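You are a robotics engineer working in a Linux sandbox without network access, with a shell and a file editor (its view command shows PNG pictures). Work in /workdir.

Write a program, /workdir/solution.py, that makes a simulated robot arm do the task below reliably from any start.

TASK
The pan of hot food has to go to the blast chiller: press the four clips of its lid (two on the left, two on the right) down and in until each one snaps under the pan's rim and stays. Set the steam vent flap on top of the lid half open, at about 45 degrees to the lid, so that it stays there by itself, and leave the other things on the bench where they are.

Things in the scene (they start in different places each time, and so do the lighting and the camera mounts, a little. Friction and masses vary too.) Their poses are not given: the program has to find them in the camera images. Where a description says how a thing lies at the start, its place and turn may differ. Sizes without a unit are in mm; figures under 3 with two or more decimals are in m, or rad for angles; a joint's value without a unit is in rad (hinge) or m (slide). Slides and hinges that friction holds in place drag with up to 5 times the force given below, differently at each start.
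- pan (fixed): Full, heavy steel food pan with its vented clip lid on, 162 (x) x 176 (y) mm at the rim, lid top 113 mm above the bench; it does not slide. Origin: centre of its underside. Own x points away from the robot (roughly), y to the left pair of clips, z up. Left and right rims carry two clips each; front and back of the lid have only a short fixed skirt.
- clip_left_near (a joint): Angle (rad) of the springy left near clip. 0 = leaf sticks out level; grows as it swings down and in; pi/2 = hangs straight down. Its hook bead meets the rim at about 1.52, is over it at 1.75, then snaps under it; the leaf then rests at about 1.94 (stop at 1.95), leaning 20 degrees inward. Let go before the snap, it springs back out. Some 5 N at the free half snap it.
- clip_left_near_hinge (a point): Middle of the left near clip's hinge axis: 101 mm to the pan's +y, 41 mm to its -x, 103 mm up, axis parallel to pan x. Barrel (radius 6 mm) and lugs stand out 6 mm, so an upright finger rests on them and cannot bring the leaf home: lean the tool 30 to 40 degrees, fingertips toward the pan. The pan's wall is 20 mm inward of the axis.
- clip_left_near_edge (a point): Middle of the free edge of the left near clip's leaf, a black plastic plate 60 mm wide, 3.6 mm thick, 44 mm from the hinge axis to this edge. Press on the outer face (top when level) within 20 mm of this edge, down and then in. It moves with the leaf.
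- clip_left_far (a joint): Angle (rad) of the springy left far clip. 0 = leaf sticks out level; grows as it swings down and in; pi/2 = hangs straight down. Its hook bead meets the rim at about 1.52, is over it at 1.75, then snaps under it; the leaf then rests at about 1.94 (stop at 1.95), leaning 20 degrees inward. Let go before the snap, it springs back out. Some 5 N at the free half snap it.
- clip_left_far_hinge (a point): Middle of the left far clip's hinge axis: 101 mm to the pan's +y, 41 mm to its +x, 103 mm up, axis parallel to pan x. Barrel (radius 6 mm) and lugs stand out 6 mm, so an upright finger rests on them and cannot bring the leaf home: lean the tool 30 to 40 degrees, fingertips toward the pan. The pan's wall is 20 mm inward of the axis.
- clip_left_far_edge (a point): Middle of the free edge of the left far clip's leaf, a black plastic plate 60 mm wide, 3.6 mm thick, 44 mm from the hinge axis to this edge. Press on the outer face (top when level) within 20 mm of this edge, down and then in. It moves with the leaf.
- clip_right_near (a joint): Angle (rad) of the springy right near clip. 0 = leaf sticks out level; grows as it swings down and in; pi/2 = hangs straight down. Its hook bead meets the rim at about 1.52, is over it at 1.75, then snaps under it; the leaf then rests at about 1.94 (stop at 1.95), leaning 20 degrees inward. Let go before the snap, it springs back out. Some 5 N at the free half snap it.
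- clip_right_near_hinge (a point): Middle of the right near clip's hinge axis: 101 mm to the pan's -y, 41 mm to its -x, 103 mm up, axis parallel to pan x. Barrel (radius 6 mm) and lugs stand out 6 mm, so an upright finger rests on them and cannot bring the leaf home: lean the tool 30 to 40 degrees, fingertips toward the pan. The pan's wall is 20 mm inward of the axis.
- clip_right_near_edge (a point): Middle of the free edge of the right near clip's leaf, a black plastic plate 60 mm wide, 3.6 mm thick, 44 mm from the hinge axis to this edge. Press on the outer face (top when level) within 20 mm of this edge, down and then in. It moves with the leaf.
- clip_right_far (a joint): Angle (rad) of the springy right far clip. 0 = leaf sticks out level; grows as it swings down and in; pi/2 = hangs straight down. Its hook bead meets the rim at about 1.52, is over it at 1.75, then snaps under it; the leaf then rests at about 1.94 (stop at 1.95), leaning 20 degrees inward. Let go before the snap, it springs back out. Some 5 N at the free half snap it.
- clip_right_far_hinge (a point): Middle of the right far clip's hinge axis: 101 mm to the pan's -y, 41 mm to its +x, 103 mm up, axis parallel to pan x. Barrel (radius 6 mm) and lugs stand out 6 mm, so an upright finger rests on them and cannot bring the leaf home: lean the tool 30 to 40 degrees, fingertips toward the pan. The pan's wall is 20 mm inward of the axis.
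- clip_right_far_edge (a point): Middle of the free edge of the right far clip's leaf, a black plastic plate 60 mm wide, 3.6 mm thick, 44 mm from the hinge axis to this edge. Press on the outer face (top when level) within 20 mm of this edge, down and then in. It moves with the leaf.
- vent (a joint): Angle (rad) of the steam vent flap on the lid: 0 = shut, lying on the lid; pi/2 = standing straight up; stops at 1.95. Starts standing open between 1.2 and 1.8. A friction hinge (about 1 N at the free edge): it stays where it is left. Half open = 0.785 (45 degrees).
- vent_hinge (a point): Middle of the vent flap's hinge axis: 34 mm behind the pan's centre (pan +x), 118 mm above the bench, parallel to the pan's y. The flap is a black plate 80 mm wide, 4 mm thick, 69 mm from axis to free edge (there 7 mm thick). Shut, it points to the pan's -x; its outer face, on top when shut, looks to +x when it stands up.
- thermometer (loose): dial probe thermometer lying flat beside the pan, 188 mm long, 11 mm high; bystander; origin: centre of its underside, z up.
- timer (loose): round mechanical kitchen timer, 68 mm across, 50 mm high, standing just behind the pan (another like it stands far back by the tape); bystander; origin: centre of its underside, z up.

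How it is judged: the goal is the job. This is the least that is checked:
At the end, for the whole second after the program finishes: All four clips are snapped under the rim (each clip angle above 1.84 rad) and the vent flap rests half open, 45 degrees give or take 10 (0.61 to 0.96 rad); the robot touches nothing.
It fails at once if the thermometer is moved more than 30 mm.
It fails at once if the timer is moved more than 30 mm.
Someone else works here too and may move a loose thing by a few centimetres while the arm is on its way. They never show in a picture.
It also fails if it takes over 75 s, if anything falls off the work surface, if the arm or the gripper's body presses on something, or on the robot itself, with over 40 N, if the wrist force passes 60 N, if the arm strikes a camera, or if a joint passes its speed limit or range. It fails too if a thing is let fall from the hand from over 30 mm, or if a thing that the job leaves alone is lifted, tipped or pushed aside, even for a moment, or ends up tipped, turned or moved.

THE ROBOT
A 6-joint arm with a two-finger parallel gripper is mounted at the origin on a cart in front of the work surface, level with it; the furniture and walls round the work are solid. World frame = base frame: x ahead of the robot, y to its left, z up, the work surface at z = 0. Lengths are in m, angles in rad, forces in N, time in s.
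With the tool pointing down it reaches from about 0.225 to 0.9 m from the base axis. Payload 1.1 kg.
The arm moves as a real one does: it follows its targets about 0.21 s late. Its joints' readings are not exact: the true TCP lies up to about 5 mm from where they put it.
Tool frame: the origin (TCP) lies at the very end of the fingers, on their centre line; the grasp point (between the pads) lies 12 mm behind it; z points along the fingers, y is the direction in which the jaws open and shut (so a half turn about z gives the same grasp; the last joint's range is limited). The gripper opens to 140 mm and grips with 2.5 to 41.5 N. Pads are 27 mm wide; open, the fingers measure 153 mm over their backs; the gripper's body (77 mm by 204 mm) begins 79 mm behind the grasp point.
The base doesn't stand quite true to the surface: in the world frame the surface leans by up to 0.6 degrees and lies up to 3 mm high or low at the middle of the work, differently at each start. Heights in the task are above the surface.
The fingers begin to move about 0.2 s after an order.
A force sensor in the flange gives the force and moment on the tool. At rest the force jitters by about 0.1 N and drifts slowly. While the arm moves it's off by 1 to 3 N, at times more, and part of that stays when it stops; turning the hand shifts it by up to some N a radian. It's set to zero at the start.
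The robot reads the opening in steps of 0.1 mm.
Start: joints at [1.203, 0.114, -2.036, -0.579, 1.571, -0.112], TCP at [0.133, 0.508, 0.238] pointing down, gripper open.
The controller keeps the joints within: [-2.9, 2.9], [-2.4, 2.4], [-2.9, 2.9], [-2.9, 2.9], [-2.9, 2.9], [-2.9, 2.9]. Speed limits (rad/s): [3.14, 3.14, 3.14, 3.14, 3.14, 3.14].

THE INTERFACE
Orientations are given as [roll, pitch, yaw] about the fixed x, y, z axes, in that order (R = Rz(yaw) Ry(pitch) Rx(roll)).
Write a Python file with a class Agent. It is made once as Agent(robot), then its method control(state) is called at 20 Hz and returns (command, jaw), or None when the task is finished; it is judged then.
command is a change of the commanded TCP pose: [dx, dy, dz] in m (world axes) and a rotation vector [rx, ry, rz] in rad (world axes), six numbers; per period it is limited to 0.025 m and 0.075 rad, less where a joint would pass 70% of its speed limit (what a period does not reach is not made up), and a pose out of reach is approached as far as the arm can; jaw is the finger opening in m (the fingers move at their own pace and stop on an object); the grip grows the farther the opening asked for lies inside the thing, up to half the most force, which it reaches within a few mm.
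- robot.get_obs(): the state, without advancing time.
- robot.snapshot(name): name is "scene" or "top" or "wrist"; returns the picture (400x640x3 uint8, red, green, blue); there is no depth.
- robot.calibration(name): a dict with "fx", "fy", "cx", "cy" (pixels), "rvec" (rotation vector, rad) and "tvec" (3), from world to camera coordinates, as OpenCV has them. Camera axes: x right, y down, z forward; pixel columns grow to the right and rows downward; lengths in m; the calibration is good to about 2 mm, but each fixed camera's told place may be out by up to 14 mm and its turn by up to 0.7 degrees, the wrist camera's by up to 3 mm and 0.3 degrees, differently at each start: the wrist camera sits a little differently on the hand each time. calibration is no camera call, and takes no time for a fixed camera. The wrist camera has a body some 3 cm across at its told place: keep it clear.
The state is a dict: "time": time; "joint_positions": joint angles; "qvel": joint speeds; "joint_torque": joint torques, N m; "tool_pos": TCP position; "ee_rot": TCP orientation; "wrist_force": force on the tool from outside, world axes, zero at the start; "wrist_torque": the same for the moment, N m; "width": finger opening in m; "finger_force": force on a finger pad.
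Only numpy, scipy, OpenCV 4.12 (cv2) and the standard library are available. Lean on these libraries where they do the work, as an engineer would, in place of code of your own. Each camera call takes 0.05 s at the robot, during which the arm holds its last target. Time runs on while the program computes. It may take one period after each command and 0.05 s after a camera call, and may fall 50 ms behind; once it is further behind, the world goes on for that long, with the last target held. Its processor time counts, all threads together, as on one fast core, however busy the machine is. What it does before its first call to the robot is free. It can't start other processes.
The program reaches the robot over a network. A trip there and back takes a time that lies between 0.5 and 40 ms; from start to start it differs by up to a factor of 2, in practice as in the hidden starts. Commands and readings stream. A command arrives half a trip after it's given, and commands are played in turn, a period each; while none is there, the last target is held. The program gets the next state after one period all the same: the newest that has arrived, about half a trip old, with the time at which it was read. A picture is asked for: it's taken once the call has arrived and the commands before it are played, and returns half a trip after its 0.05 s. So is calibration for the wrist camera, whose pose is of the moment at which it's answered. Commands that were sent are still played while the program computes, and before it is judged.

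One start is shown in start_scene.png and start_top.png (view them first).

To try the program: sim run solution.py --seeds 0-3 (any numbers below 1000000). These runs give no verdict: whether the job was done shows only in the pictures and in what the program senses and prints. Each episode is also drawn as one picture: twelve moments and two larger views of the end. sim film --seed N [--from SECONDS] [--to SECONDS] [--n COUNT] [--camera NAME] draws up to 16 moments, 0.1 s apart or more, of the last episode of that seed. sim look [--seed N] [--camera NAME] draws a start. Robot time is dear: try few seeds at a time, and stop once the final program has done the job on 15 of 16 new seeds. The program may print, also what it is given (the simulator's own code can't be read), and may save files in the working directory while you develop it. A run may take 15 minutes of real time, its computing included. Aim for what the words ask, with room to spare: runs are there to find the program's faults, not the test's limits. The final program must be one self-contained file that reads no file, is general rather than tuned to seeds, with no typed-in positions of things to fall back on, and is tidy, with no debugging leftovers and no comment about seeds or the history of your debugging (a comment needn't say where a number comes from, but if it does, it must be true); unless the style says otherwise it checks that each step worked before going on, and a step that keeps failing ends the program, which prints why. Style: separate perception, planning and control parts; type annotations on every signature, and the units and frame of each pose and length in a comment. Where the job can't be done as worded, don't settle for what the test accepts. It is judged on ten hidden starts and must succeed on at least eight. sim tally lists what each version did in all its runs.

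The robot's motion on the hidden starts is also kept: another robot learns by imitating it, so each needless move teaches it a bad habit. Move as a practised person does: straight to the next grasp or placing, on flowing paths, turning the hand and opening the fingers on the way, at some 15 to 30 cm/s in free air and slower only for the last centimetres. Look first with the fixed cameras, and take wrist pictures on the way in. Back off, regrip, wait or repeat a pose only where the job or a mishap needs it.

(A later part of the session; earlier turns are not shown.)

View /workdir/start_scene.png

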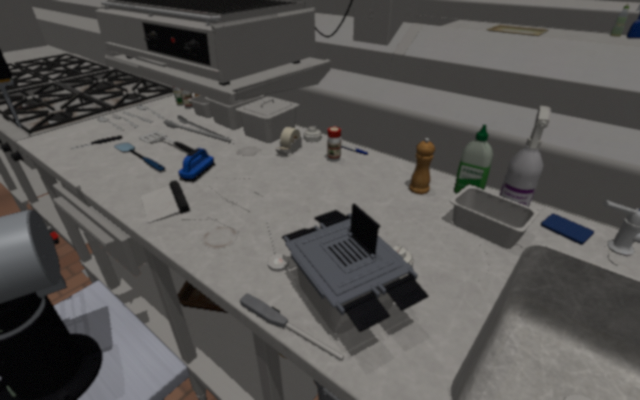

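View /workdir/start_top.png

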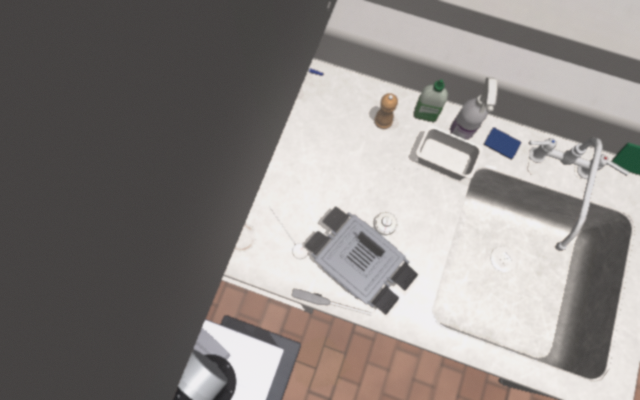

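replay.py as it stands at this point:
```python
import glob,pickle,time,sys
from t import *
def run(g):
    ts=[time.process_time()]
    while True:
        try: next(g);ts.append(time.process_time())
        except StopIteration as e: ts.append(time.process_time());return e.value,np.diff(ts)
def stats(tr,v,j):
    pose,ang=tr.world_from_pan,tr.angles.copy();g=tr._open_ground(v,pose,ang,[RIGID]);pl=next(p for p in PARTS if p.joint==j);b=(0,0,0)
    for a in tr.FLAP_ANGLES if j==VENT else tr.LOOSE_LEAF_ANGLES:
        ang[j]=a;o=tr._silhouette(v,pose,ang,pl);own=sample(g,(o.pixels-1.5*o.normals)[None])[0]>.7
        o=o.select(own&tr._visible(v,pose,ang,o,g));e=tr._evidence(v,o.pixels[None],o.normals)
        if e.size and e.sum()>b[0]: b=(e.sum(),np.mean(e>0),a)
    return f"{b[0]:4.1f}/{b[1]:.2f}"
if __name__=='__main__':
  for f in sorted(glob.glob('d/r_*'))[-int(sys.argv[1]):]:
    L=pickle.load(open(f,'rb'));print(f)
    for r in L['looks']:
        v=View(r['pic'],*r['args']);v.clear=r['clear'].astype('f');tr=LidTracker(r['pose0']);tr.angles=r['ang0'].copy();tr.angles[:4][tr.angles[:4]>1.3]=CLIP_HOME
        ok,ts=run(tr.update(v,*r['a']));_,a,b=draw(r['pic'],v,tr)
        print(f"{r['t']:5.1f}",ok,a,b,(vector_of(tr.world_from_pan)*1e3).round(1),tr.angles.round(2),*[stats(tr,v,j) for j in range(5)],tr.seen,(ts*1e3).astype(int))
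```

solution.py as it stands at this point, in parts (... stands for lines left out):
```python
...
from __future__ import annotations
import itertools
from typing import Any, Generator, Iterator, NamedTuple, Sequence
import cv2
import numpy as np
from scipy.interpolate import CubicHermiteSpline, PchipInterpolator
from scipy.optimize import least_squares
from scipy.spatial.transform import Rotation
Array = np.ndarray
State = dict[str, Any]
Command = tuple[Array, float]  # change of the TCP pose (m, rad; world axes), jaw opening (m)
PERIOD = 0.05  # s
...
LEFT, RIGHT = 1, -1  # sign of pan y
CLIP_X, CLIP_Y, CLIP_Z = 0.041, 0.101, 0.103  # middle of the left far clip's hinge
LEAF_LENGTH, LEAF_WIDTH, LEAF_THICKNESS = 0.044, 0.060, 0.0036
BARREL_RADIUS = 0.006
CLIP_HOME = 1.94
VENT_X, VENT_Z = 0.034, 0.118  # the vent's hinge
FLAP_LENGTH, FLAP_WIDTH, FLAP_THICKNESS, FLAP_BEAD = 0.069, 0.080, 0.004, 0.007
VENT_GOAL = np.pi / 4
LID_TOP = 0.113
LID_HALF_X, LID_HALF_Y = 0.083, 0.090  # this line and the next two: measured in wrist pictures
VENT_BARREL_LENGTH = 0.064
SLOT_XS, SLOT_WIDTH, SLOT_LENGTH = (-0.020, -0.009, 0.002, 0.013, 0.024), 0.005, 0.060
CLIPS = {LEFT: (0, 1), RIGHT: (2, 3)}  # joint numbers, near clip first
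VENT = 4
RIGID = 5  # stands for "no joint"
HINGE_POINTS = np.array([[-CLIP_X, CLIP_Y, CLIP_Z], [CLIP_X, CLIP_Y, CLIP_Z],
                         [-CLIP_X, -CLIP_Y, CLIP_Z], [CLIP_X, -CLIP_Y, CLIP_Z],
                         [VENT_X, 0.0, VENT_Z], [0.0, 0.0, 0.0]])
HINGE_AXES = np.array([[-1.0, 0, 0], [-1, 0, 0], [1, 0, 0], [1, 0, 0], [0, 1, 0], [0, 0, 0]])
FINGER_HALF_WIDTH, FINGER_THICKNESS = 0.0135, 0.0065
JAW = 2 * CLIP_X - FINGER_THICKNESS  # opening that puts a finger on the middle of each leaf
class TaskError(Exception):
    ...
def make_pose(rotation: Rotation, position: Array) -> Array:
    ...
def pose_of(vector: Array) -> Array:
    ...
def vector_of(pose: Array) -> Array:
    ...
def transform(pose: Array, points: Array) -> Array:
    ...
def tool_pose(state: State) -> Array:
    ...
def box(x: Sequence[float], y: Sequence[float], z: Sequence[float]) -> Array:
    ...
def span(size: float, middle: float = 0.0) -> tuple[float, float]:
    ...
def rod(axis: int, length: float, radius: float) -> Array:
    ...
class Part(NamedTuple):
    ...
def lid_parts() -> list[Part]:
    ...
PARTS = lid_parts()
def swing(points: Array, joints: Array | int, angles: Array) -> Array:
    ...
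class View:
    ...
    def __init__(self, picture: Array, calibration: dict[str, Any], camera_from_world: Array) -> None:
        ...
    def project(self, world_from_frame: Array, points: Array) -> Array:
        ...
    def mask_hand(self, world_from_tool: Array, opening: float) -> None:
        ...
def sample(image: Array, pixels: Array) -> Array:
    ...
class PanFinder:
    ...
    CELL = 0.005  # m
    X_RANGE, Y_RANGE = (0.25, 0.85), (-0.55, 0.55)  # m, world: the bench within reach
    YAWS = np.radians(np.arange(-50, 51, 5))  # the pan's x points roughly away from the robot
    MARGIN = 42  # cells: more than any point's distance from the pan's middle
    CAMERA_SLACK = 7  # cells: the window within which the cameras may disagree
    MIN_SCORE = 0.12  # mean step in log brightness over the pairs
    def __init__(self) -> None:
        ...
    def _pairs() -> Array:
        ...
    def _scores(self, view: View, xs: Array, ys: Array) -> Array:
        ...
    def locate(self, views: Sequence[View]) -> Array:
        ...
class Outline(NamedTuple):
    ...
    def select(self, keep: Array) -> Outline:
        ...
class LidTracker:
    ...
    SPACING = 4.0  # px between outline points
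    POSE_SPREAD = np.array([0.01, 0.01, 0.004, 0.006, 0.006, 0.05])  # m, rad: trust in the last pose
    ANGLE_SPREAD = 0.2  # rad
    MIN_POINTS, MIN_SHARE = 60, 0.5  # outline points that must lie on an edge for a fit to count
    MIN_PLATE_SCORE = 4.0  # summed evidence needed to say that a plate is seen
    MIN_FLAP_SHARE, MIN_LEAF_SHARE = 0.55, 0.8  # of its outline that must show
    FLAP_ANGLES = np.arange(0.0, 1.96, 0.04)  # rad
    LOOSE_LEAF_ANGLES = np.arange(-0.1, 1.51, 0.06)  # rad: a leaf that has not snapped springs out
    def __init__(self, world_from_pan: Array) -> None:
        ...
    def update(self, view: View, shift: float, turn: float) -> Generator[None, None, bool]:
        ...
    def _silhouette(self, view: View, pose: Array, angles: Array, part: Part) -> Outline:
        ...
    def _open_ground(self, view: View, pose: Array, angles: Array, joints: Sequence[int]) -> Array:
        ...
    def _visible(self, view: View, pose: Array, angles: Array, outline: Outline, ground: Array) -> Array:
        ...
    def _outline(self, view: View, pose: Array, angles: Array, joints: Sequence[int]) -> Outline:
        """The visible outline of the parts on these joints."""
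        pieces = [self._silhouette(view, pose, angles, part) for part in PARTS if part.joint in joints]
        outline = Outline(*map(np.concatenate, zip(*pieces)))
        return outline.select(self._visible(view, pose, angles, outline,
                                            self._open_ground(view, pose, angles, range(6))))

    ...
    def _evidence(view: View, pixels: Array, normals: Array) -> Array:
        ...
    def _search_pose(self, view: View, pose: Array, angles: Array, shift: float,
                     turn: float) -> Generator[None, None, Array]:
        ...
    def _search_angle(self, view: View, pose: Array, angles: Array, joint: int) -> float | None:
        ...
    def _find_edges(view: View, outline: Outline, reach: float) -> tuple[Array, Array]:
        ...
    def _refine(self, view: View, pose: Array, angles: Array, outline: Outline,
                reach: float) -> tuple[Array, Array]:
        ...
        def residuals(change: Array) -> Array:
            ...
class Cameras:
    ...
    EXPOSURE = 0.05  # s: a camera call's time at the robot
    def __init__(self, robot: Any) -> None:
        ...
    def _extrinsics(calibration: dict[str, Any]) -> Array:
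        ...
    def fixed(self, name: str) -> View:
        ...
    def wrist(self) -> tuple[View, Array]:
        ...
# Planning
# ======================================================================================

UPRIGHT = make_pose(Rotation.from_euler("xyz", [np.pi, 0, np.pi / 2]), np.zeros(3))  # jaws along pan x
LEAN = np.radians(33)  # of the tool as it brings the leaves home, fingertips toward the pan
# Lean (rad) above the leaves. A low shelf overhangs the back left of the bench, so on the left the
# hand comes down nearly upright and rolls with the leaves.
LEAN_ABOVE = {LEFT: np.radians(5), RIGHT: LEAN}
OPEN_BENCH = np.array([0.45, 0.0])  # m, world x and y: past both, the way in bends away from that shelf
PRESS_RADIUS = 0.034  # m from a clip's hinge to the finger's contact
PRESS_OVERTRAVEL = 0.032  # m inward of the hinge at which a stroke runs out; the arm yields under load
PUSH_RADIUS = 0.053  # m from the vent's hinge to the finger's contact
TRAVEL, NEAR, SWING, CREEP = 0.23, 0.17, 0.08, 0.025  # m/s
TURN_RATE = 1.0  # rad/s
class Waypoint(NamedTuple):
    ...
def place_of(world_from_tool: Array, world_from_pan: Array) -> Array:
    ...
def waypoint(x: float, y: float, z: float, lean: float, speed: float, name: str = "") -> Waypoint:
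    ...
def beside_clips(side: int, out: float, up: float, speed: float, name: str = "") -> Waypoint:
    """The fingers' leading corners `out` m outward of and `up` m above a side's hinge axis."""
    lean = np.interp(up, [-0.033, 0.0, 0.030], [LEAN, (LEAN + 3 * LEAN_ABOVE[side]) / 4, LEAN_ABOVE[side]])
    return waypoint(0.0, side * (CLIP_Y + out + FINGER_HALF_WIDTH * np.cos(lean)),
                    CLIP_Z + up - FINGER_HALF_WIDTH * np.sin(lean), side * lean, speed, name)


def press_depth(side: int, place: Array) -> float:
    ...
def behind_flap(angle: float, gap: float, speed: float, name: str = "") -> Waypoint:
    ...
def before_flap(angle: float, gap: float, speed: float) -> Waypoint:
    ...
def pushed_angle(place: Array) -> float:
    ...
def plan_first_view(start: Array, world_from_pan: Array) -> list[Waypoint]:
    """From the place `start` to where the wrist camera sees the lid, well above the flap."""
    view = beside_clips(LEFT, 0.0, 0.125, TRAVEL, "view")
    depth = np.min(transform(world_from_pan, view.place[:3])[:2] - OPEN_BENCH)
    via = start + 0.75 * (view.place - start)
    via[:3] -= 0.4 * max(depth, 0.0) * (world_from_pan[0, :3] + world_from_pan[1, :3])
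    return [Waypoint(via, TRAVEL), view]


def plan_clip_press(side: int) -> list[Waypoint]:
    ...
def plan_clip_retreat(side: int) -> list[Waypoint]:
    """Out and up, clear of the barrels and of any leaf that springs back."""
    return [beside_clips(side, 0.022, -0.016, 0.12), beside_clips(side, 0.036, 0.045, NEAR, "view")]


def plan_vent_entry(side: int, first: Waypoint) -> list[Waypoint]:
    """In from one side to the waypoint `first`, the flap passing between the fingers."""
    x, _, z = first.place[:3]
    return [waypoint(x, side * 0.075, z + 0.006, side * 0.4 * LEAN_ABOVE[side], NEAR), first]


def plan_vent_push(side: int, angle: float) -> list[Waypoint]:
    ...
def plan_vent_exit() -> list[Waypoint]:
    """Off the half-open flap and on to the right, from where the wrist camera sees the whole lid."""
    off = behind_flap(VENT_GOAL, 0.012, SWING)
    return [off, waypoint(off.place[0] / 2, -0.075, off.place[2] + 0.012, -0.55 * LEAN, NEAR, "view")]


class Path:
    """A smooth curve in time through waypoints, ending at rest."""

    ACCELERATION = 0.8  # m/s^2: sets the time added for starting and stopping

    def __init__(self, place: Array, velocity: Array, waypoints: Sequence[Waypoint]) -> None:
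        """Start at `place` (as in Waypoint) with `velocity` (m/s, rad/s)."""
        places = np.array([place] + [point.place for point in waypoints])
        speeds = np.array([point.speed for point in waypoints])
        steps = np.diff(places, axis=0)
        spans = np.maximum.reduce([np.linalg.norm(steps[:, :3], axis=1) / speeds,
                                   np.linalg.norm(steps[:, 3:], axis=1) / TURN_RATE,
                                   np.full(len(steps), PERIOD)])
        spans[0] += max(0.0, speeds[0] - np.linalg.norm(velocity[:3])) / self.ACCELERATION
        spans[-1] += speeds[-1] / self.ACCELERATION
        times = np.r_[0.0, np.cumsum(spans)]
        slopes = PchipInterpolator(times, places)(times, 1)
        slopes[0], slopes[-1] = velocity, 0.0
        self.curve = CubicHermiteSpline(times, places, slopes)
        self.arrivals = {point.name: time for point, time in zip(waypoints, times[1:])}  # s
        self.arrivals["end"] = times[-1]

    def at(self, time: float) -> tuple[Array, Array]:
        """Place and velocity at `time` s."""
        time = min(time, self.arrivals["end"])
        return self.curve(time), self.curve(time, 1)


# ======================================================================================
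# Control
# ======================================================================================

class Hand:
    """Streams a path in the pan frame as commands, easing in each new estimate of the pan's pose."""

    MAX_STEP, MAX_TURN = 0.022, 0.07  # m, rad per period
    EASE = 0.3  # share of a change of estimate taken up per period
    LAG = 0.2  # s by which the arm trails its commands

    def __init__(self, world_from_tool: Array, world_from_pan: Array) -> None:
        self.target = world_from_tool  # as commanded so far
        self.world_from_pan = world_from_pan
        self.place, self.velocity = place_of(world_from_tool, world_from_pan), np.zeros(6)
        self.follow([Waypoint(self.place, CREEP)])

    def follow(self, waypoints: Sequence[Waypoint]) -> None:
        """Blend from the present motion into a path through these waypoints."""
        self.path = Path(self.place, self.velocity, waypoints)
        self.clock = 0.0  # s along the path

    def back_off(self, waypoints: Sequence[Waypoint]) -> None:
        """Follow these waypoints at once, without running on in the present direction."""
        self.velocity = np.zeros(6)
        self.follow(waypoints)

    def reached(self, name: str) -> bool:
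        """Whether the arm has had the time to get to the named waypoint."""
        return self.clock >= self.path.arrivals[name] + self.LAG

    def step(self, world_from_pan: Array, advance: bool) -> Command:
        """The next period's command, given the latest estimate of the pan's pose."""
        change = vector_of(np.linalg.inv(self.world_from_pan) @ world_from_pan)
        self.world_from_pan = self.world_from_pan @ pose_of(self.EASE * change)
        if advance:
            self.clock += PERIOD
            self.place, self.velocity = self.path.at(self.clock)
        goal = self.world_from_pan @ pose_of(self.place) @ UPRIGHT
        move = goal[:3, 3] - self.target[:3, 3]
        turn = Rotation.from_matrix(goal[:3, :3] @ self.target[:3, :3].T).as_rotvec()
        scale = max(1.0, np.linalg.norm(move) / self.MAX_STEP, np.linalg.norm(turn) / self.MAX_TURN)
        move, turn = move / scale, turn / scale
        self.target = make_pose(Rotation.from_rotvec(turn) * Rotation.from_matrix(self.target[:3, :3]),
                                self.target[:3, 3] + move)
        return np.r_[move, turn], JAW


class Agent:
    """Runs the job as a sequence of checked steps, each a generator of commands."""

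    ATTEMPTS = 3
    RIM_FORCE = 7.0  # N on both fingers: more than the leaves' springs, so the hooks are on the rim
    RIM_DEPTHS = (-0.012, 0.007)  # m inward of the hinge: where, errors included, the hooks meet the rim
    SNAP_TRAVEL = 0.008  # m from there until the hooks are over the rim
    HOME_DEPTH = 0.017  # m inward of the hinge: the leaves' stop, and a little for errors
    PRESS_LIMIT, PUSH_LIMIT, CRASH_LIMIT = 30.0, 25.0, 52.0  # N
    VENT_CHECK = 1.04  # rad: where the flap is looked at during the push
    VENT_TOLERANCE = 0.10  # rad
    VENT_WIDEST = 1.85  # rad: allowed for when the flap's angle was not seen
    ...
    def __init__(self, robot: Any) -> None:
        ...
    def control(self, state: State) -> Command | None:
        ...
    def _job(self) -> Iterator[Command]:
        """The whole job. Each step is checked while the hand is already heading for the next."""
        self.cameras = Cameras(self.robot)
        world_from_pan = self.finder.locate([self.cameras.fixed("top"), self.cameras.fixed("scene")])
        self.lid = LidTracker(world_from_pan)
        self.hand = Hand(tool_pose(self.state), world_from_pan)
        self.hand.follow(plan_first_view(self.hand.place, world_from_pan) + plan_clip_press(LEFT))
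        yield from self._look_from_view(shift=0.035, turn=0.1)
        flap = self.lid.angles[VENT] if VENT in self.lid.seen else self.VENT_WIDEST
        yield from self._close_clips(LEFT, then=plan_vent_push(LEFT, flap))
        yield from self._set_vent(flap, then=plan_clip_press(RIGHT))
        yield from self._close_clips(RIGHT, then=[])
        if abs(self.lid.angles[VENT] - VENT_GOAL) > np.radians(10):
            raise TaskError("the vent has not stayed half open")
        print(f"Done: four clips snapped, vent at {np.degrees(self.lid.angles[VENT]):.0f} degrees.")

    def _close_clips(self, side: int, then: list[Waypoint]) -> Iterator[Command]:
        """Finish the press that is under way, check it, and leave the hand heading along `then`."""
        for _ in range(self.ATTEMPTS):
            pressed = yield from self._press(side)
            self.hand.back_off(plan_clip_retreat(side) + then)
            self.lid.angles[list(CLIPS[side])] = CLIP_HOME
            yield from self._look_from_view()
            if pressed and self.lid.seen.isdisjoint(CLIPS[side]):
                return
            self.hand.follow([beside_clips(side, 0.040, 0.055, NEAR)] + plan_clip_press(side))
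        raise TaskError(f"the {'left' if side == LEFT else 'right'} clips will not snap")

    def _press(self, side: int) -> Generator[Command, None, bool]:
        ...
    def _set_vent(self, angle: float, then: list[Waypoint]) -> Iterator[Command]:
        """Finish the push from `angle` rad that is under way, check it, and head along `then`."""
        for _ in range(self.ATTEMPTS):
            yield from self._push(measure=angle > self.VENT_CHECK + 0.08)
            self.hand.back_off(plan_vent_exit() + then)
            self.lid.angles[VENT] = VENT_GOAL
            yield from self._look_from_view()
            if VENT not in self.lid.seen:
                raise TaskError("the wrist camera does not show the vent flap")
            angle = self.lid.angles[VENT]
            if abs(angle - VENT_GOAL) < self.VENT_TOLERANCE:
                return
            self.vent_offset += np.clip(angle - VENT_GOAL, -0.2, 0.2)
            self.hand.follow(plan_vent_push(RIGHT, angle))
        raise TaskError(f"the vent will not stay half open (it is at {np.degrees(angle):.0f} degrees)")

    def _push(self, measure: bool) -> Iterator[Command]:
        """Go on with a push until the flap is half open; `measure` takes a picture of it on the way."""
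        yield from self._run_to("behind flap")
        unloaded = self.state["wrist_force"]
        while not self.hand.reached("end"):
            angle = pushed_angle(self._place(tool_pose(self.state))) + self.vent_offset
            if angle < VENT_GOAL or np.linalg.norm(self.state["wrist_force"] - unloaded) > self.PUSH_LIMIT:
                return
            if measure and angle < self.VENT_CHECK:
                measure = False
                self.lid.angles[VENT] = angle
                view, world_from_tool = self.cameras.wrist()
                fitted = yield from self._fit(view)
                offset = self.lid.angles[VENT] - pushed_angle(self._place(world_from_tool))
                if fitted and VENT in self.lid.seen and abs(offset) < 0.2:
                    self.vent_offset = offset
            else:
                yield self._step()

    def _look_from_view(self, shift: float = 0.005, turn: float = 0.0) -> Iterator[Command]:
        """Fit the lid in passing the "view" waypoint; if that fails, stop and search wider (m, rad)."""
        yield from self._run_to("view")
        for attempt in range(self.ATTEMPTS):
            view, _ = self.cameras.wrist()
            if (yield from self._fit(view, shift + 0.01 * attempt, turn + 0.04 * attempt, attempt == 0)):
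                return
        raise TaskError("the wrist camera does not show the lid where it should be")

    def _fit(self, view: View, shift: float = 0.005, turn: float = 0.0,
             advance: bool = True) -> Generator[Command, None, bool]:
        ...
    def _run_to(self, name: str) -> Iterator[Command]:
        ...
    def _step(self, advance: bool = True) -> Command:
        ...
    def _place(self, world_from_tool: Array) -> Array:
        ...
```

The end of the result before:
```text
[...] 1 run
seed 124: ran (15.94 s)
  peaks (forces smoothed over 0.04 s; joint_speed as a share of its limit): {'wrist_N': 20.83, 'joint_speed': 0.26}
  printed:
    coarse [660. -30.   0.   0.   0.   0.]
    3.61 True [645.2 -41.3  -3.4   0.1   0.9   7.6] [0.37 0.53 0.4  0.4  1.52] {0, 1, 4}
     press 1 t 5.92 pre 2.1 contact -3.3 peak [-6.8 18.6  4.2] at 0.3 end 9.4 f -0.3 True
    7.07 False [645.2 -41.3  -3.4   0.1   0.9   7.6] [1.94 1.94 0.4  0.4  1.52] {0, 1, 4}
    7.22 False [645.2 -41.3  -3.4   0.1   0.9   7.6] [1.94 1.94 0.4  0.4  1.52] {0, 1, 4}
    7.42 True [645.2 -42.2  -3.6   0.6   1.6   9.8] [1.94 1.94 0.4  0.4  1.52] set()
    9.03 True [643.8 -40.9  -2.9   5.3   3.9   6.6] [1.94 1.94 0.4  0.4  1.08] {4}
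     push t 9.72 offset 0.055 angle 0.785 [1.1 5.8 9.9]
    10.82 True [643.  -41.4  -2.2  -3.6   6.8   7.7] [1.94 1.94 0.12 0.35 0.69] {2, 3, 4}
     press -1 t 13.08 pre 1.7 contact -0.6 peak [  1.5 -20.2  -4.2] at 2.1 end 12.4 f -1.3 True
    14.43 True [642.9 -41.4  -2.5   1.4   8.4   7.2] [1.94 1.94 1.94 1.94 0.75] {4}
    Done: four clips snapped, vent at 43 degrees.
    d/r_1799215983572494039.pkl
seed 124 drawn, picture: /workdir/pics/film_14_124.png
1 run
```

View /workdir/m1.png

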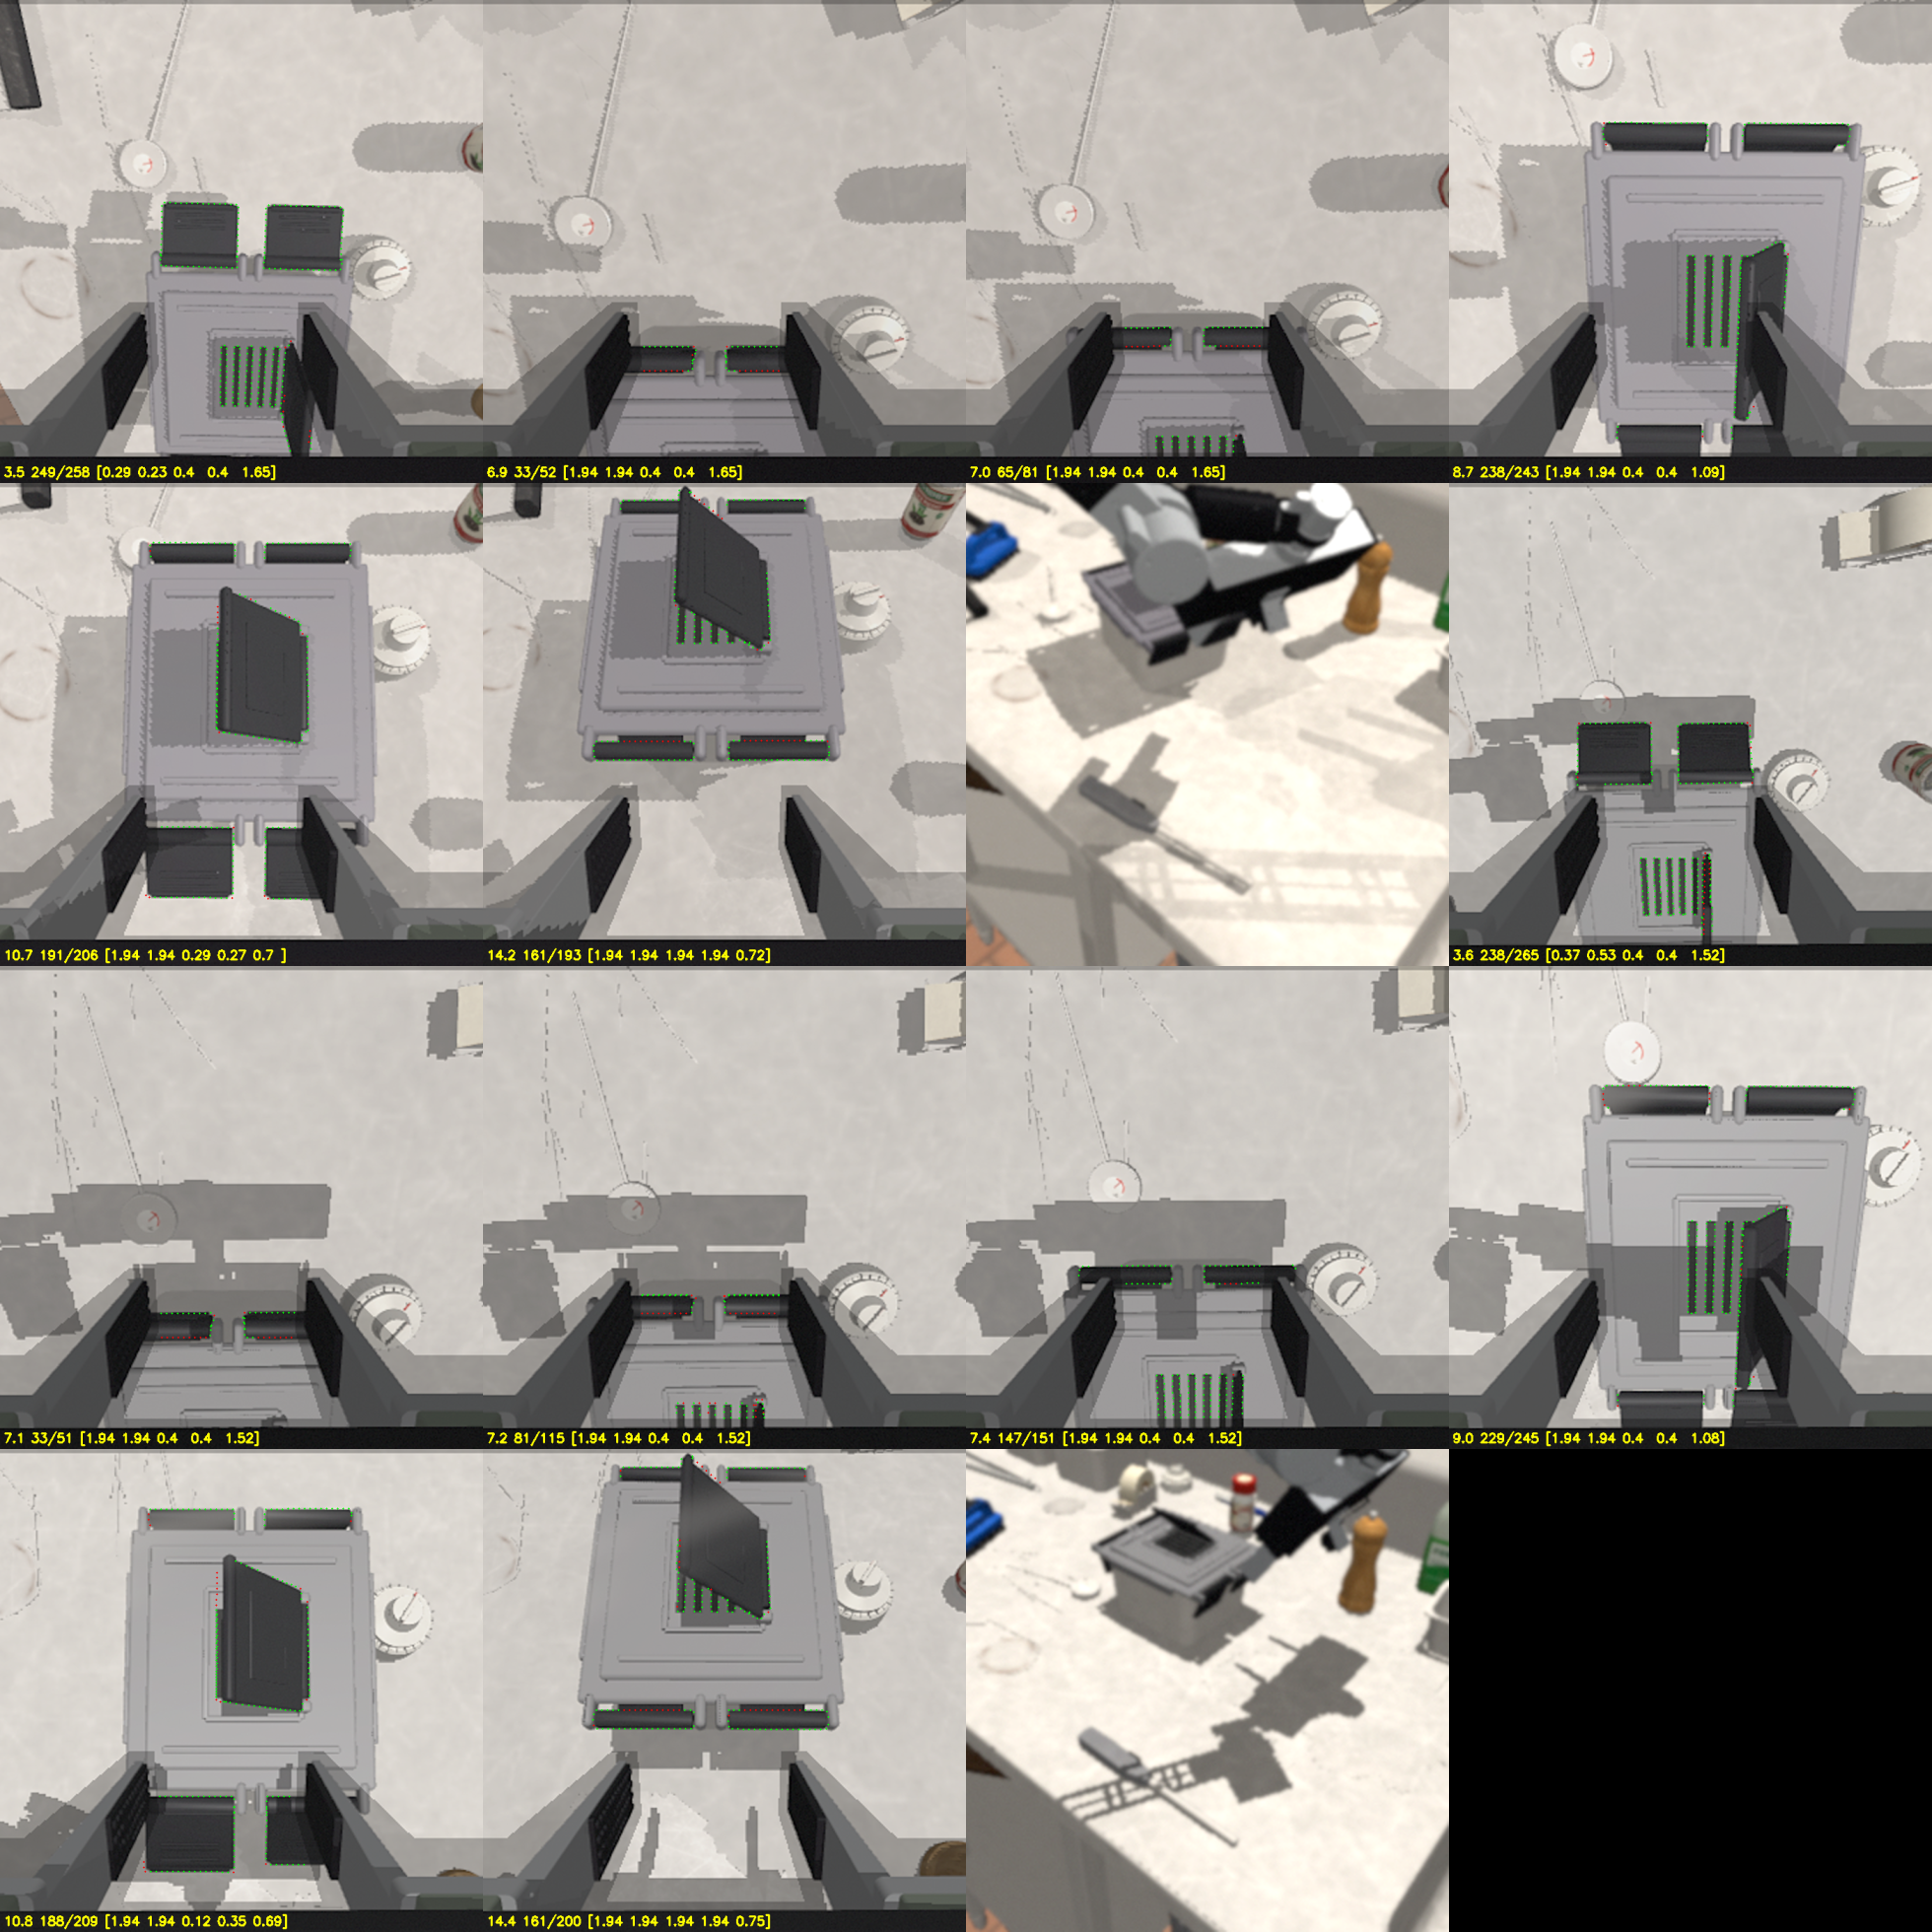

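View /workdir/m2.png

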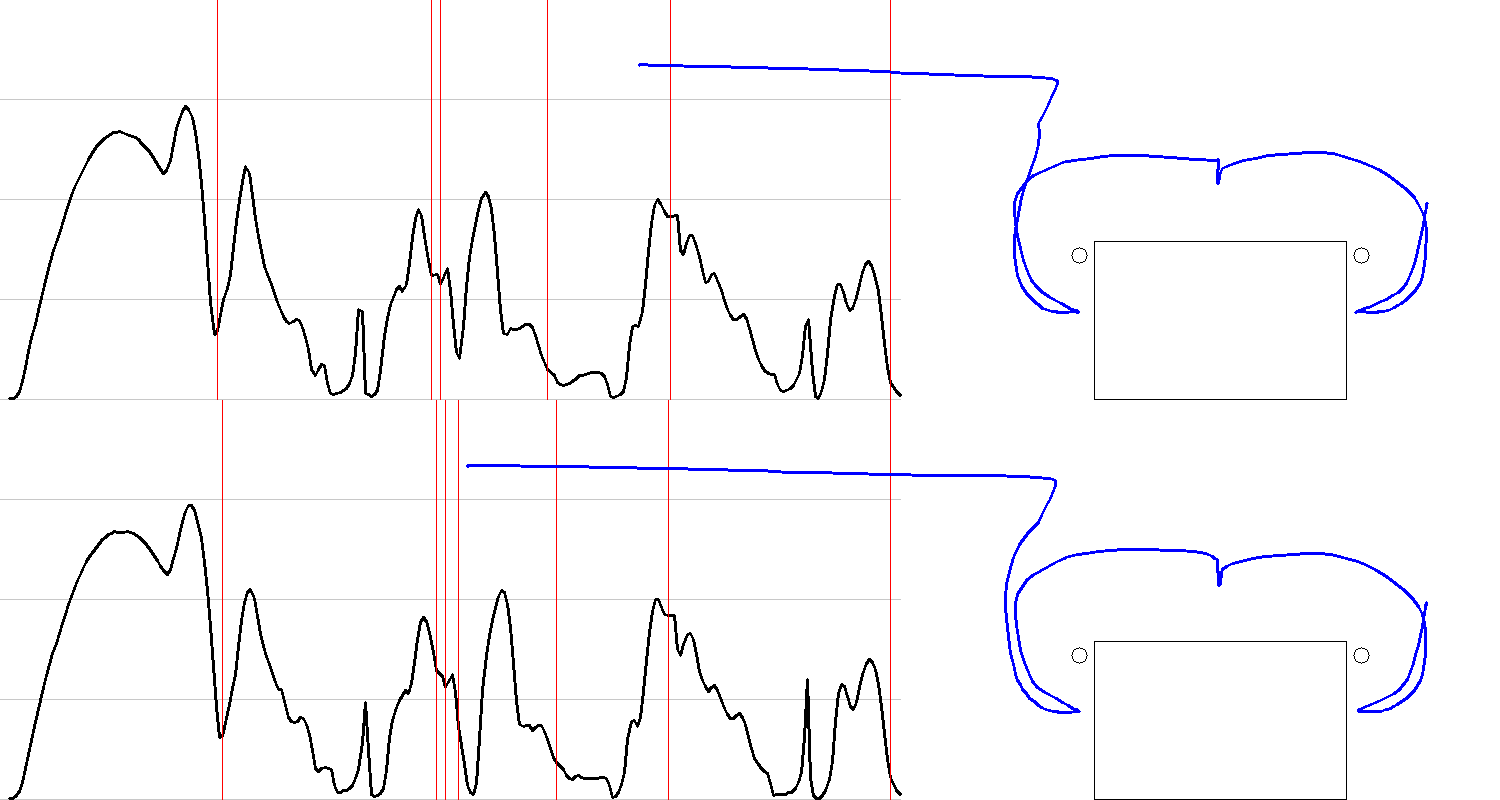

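```bash
cd /workdir; python - <<'E'
s=open('solution.py').read()
def rep(a,b):
    global s
    assert s.count(a)==1,a
    s=s.replace(a,b)
rep("LEFT: np.radians(5)","LEFT: np.radians(10)")
rep("beside_clips(LEFT, 0.0, 0.125,","beside_clips(LEFT, 0.024, 0.125,")
rep("np.interp(up, [-0.033, 0.0, 0.030], [LEAN, (LEAN + 3 * LEAN_ABOVE[side]) / 4, LEAN_ABOVE[side]])","LEAN_ABOVE[side] + (LEAN - LEAN_ABOVE[side]) * np.interp(up, [-PRESS_RADIUS, -0.022, 0.01], [1, 0.35, 0])")
rep('beside_clips(side, 0.036, 0.045, NEAR, "view")]','beside_clips(side, 0.036, 0.045, NEAR, "off clips")]')
rep('''waypoint(x, side * 0.075, z + 0.006, side * 0.4 * LEAN_ABOVE[side], NEAR), first]''','''waypoint(x, side * 0.100, z + 0.004, side * 0.7 * LEAN_ABOVE[side], NEAR, "beside flap"), first]''')
rep('TRAVEL, "view")','TRAVEL, "over pan")')
rep('NEAR, "view")]','NEAR, "off flap")]')
rep("self._look_from_view(shift=0.035, turn=0.1)",'self._look_from("over pan", shift=0.035, turn=0.1)')
rep("self._close_clips(LEFT, then=plan_vent_push(LEFT, flap))",'self._close_clips(LEFT, then=plan_vent_push(LEFT, flap), check_from="beside flap")')
rep("self._close_clips(RIGHT, then=[])",'self._close_clips(RIGHT, then=[], check_from="off clips")')
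rep('''side: int, then: list[Waypoint]) -> Iterator[Command]:
        """Finish the press that is under way, check it, and leave the hand heading along `then`."""''','''side: int, then: list[Waypoint], check_from: str) -> Iterator[Command]:
        """Finish the press that is under way, head along `then`, and check from the named waypoint."""''')
rep('''CLIP_HOME
            yield from self._look_from_view()''','''CLIP_HOME
            yield from self._look_from(check_from)''')
rep("self._look_from_view()",'self._look_from("off flap")')
rep('''def _look_from_view(self, shift: float = 0.005, turn: float = 0.0) -> Iterator[Command]:
        """Fit the lid in passing the "view" waypoint; if that fails, stop and search wider (m, rad)."""
        yield from self._run_to("view")''','''def _look_from(self, name: str, shift: float = 0.005, turn: float = 0.0) -> Iterator[Command]:
        """Fit the lid in passing the named waypoint; if that fails, stop and search wider (m, rad)."""
        yield from self._run_to(name)''')
rep('''        return outline.select(self._visible(view, pose, angles, outline,
                                            self._open_ground(view, pose, angles, range(6))))
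''','''        outline = outline.select(self._visible(view, pose, angles, outline,
                                               self._open_ground(view, pose, angles, range(6))))
        # Near a slot or a barrel, the flap's edge cannot be told from theirs.
        apart = cv2.erode(self._open_ground(view, pose, angles, [RIGID]), np.ones((9, 9), np.uint8))
        return outline.select((outline.joints != VENT) | (sample(apart, outline.pixels[None])[0] > 0.7))
''')
rep('''            if angle < VENT_GOAL or np.linalg.norm(self.state["wrist_force"] - unloaded) > self.PUSH_LIMIT:''','''            force = np.linalg.norm(self.state["wrist_force"] - unloaded)
            if angle < VENT_GOAL + self.VENT_RUN_ON or force > self.PUSH_LIMIT:''')
rep("    VENT_TOLERANCE =","    VENT_RUN_ON = 0.025  # rad that the flap still turns once the hand is told to back off\n    VENT_TOLERANCE =")
open('solution.py','w').write(s)
E
python sweep.py | tail -9;  OMP_NUM_THREADS=1 python replay.py 7 | cut -c1-170
```

```text
(0.45, -0.15, 0.45) [ 0.265  0.     2.1   51.     0.228  0.34 ] [ 0.262  0.     2.15  53.     0.229  0.34 ]
[[ 98.      0.595   0.05   -0.087  -0.027  -0.018   0.      4.3    57.      0.063   0.411]
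 [ 55.      0.635   0.05    0.349   0.      0.      0.      3.6    52.      0.105   0.428]
 [124.      0.69   -0.005  -0.087  -0.04    0.004   0.      4.55   54.      0.071   0.438]
 [ 87.      0.665   0.01   -0.349  -0.04    0.006   0.      4.6    54.      0.069   0.443]
 [ 15.      0.535   0.015  -0.436  -0.04    0.01    0.      4.2    54.      0.069   0.407]
 [ 13.      0.61   -0.01   -0.087  -0.04    0.013   0.      4.3    54.      0.07    0.416]
 [125.      0.56   -0.015  -0.262  -0.04    0.026   0.      4.25   54.      0.069   0.403]
 [ 76.      0.6     0.07    0.524   0.032   0.032   1.      1.2    51.      0.17    0.442]] 0.3278134937152474 20
d/r_1799215652328550801.pkl
  3.3 True 165 175 [ 577.4 -183.1    0.8    1.7    4.5 -484.6] [0.4  0.06 0.4  0.   1.57] 10.2/0.77 15.8/1.00  1.2/0.67  4.3/0.83 11.3/0.95 {1, 3, 4} [46 46 54 17 18]
  6.6 True 118 124 [ 578.3 -181.4    2.1    4.1    3.2 -484.2] [ 1.94  1.94  0.4  -0.02  1.56]  5.0/0.50  7.7/0.61  0.0/0.00  4.4/0.85  4.6/1.00 {3, 4} [22 17 19]
  8.1 True 210 217 [ 577.5 -181.1    0.1    5.1    2.8 -483.2] [ 1.94  1.94  0.4  -0.02  1.1 ]  0.0/0.00  0.0/0.00  2.4/1.00  1.2/1.00 12.5/0.95 {4} [22 20 20]
 10.0 True 170 187 [ 577.1 -182.2   -0.6    7.3    4.9 -481.7] [1.94 1.94 0.36 0.05 0.77]  0.0/0.00  0.3/1.00 17.1/1.00 10.2/1.00 21.1/1.00 {2, 3, 4} [21 19 21]
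 13.5 True 149 178 [ 577.3 -182.1   -1.4   -1.1    5.4 -484.6] [1.94 1.94 1.94 1.94 0.76]  0.0/0.00  0.0/0.00  0.0/0.00  0.6/0.38 16.8/1.00 {4} [22 20 20]
d/r_1799215669823773638.pkl
  2.5 True 211 220 [600.5  18.7   0.9   3.9  10.9 300.2] [0.36 0.61 0.4  0.4  1.31] 15.4/1.00 17.0/1.00  0.0/1.00  0.0/0.00  9.4/1.00 {0, 1, 4} [40 51 56 18 25]
  5.8 True 121 125 [600.9  18.    0.5   1.1  12.2 299. ] [1.94 1.94 0.4  0.4  1.31]  5.4/0.47  9.9/0.72  0.0/0.00  0.0/0.00  3.6/1.00 set() [22 18 17]
  7.2 True 210 223 [600.4  17.6   1.6   2.9  12.1 300.2] [1.94 1.94 0.4  0.4  1.09]  0.0/0.00  0.1/0.75  1.8/1.00  1.2/1.00 17.4/0.95 {4} [24 19 18]
  9.0 True 166 176 [601.2  16.4   1.7  -1.3  10.  298.7] [1.94 1.94 0.39 0.54 0.82]  2.4/0.93  5.1/0.93 16.2/1.00  8.9/1.00 24.9/1.00 {2, 3, 4} [19 19 20]
 12.5 True 156 189 [601.7  14.9   2.5  -6.5   8.2 299.3] [1.94 1.94 1.94 1.94 0.81]  0.0/0.00  0.0/0.00  4.7/0.79  1.8/0.47 17.3/0.89 {4} [20 19 20]
d/r_1799215688159003586.pkl
  3.0 True 203 213 [642.6 -41.3  -2.6   9.6  21.4   5.1] [0.48 0.69 0.09 0.4  1.5 ] 15.2/1.00 15.1/1.00  6.3/1.00  0.0/0.00 10.0/1.00 {0, 1, 2, 4} [40 50 56 17 21]
  6.3 True 120 126 [643.2 -41.5  -2.9  10.3  20.    4.6] [1.94 1.94 0.06 0.4  1.49]  5.4/0.47  8.8/0.61  6.2/1.00  0.0/0.00  4.7/1.00 {2, 4} [23 18 19]
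  7.8 True 215 223 [641.8 -39.8  -3.   16.   20.2   7.5] [1.94 1.94 0.06 0.4  1.09]  0.0/0.00  0.0/0.00  2.4/1.00  1.2/1.00 14.0/1.00 {4} [23 20 22]
  9.6 True 166 179 [642.3 -39.5  -4.   14.6  17.    9.5] [1.94 1.94 0.04 0.29 0.74]  0.0/0.00  0.0/0.00 18.0/1.00 10.2/1.00 20.9/0.95 {2, 3, 4} [22 20 22]
 13.2 True 140 171 [642.6 -41.5  -2.1   1.3  12.7   8.4] [1.94 1.94 1.94 1.94 0.73]  0.6/1.00  0.0/0.00  0.8/0.43  1.5/0.45 15.7/0.97 {4} [23 20 20]
d/r_1799215757895325127.pkl
  3.1 True 198 208 [ 549.4    2.     0.3   10.     2.6 -145.9] [0.1  0.3  0.14 0.01 1.43] 15.5/1.00 15.1/1.00  5.7/0.91  6.5/1.00  8.6/1.00 {0, 1, 2, 3, 4} [36 49 56 18 2
  5.4 True 190 211 [ 549.3   -0.2    0.2    5.2    4.2 -145.6] [1.02 0.99 0.14 0.02 1.43] 21.1/1.00 21.6/1.00  5.6/1.00  6.5/0.92  2.6/1.00 {0, 1, 2, 3} [23 19 22]
  8.8 True 121 129 [ 548.8    2.4    0.5    7.8   11.3 -147.4] [ 1.94  1.94  0.13 -0.01  1.43]  5.6/0.50  7.6/0.64  5.2/0.82  5.9/0.83  3.6/1.00 {2, 3} [23 18 19]
 12.6 True 175 184 [ 548.2    3.     1.9    7.8    6.9 -143.1] [ 1.94  1.94  0.15 -0.06  0.71]  1.3/0.86  4.2/0.89 17.2/1.00 11.4/1.00 24.7/0.98 {2, 3, 4} [23 20 21]
 15.0 True 166 184 [ 549.     2.     2.4    5.    -4.4 -146.4] [1.94 1.94 1.15 1.15 0.72]  0.0/0.00  0.0/0.00 11.5/1.00 11.9/1.00 19.0/0.97 {2, 3, 4} [23 21 22]
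 18.7 True 143 172 [ 548.5    0.5    3.2   -6.    -1.2 -144.4] [1.94 1.94 1.94 1.94 0.71]  0.6/0.38  0.0/0.00  1.1/0.52  3.0/0.75 20.1/0.97 {4} [24 20 21]
d/r_1799215774120274846.pkl
  3.9 True 199 210 [ 510.9 -215.7    1.6    4.2    9.4 -610.2] [0.51 0.33 0.4  0.4  1.73] 14.6/1.00 14.6/1.00  0.0/0.00  3.6/0.73 12.0/0.96 {0, 1, 4} [36 44 55 18 21]
  7.2 True 110 119 [ 510.3 -217.6    1.2   -2.1   11.  -611.4] [1.94 1.94 0.4  0.4  1.7 ]  2.0/0.50  6.0/0.59  0.0/0.00  1.8/0.64  4.2/0.80 {4} [23 18 19]
  9.9 True 203 213 [ 511.5 -212.6    0.6   -0.5   12.7 -606.9] [1.94 1.94 0.45 0.04 0.91]  0.0/0.00  0.1/0.50 14.8/0.96 11.1/1.00 21.0/0.97 {2, 3, 4} [22 20 21]
 13.3 True 168 202 [ 510.7 -214.3    3.2  -10.5   11.5 -609.6] [1.94 1.94 1.94 1.94 0.91]  0.0/0.00  0.0/0.00  0.0/0.00  0.0/0.00 17.9/0.97 {4} [22 21 22]
d/r_1799215960720923251.pkl
  3.5 True 245 246 [ 588.   -28.2   -4.6   -4.4    1.3 -290.5] [0.29 0.23 0.4  0.4  1.67] 19.2/1.00 19.2/1.00  0.0/0.00  0.0/0.00  6.5/1.00 {0, 1, 4} [20 23 37 19 20]
  6.9 False 9 26 [ 588.1  -28.2   -4.8   -3.8    1.1 -290.3] [1.94 1.94 0.4  0.4  1.65]  1.2/0.66  0.0/0.00  0.0/0.00  0.0/0.00  0.0/0.00 set() [22 19 17]
  7.0 True 65 81 [ 588.8  -27.9   -3.6   -2.5    1.1 -286.4] [1.94 1.94 0.4  0.4  1.65]  0.0/0.00  0.0/0.00  0.0/0.00  0.0/0.00  1.8/1.00 set() [ 4 21 19 16]
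  8.7 True 217 218 [ 587.3  -28.2   -5.7   -1.5    0.6 -288.7] [1.94 1.94 0.4  0.4  1.09]  0.0/0.00  0.0/0.00  2.4/1.00  1.2/1.00 15.3/1.00 {4} [24 20 20]
 10.7 True 175 184 [ 587.3  -27.5   -7.    -4.6    2.2 -290.2] [1.94 1.94 0.27 0.24 0.71]  0.0/0.00  0.1/0.50 15.6/1.00 10.2/1.00 23.8/0.98 {2, 3, 4} [23 21 23]
 14.2 True 142 165 [ 587.6  -27.7   -6.6  -12.4   -2.2 -292.1] [1.94 1.94 1.94 1.94 0.7 ]  1.9/0.85  2.5/0.93  0.0/0.00  0.0/0.00 17.3/0.89 {4} [22 20 21]
d/r_1799215983572494039.pkl
  3.6 True 212 221 [645.3 -41.3  -3.1  -0.9   0.3   8.8] [0.38 0.54 0.4  0.4  1.56] 17.9/1.00 17.4/1.00  0.0/0.00  0.0/0.00  4.7/1.00 {0, 1, 4} [20 21 35 19 24]
  7.1 False 9 25 [645.2 -41.3  -3.4   0.1   0.9   7.6] [1.94 1.94 0.4  0.4  1.52]  2.0/0.43  2.7/0.45  0.0/0.00  0.0/0.00  0.0/0.00 set() [21 18 14]
  7.2 False 57 82 [645.2 -41.3  -3.4   0.1   0.9   7.6] [1.94 1.94 0.4  0.4  1.52]  0.7/0.42  1.9/0.46  0.0/0.00  0.0/0.00  0.2/0.50 set() [ 4 19 18 16]
  7.4 True 147 151 [645.2 -42.2  -3.6   0.6   1.6   9.8] [1.94 1.94 0.4  0.4  1.52]  0.0/0.00  0.0/0.00  0.0/0.00  0.0/0.00  1.1/0.67 set() [11 34 18 18]
  9.0 True 209 222 [643.8 -40.8  -2.6   5.7   3.7   6.6] [1.94 1.94 0.4  0.4  1.09]  0.0/0.00  0.0/0.00  2.4/1.00  1.2/1.00 15.5/0.93 {4} [23 20 22]
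 10.8 True 173 187 [642.8 -40.4  -3.1   7.    9.4   8.9] [1.94 1.94 0.08 0.32 0.75]  0.0/0.00  0.0/0.00 16.2/0.97 10.2/1.00 25.3/1.00 {2, 3, 4} [22 20 21]
 14.4 True 138 170 [643.2 -42.   -2.   -1.5   6.5   5.5] [1.94 1.94 1.94 1.94 0.72]  2.5/0.92  1.8/0.92  1.2/0.48  1.3/0.43 17.3/0.97 {4} [21 19 20]
```

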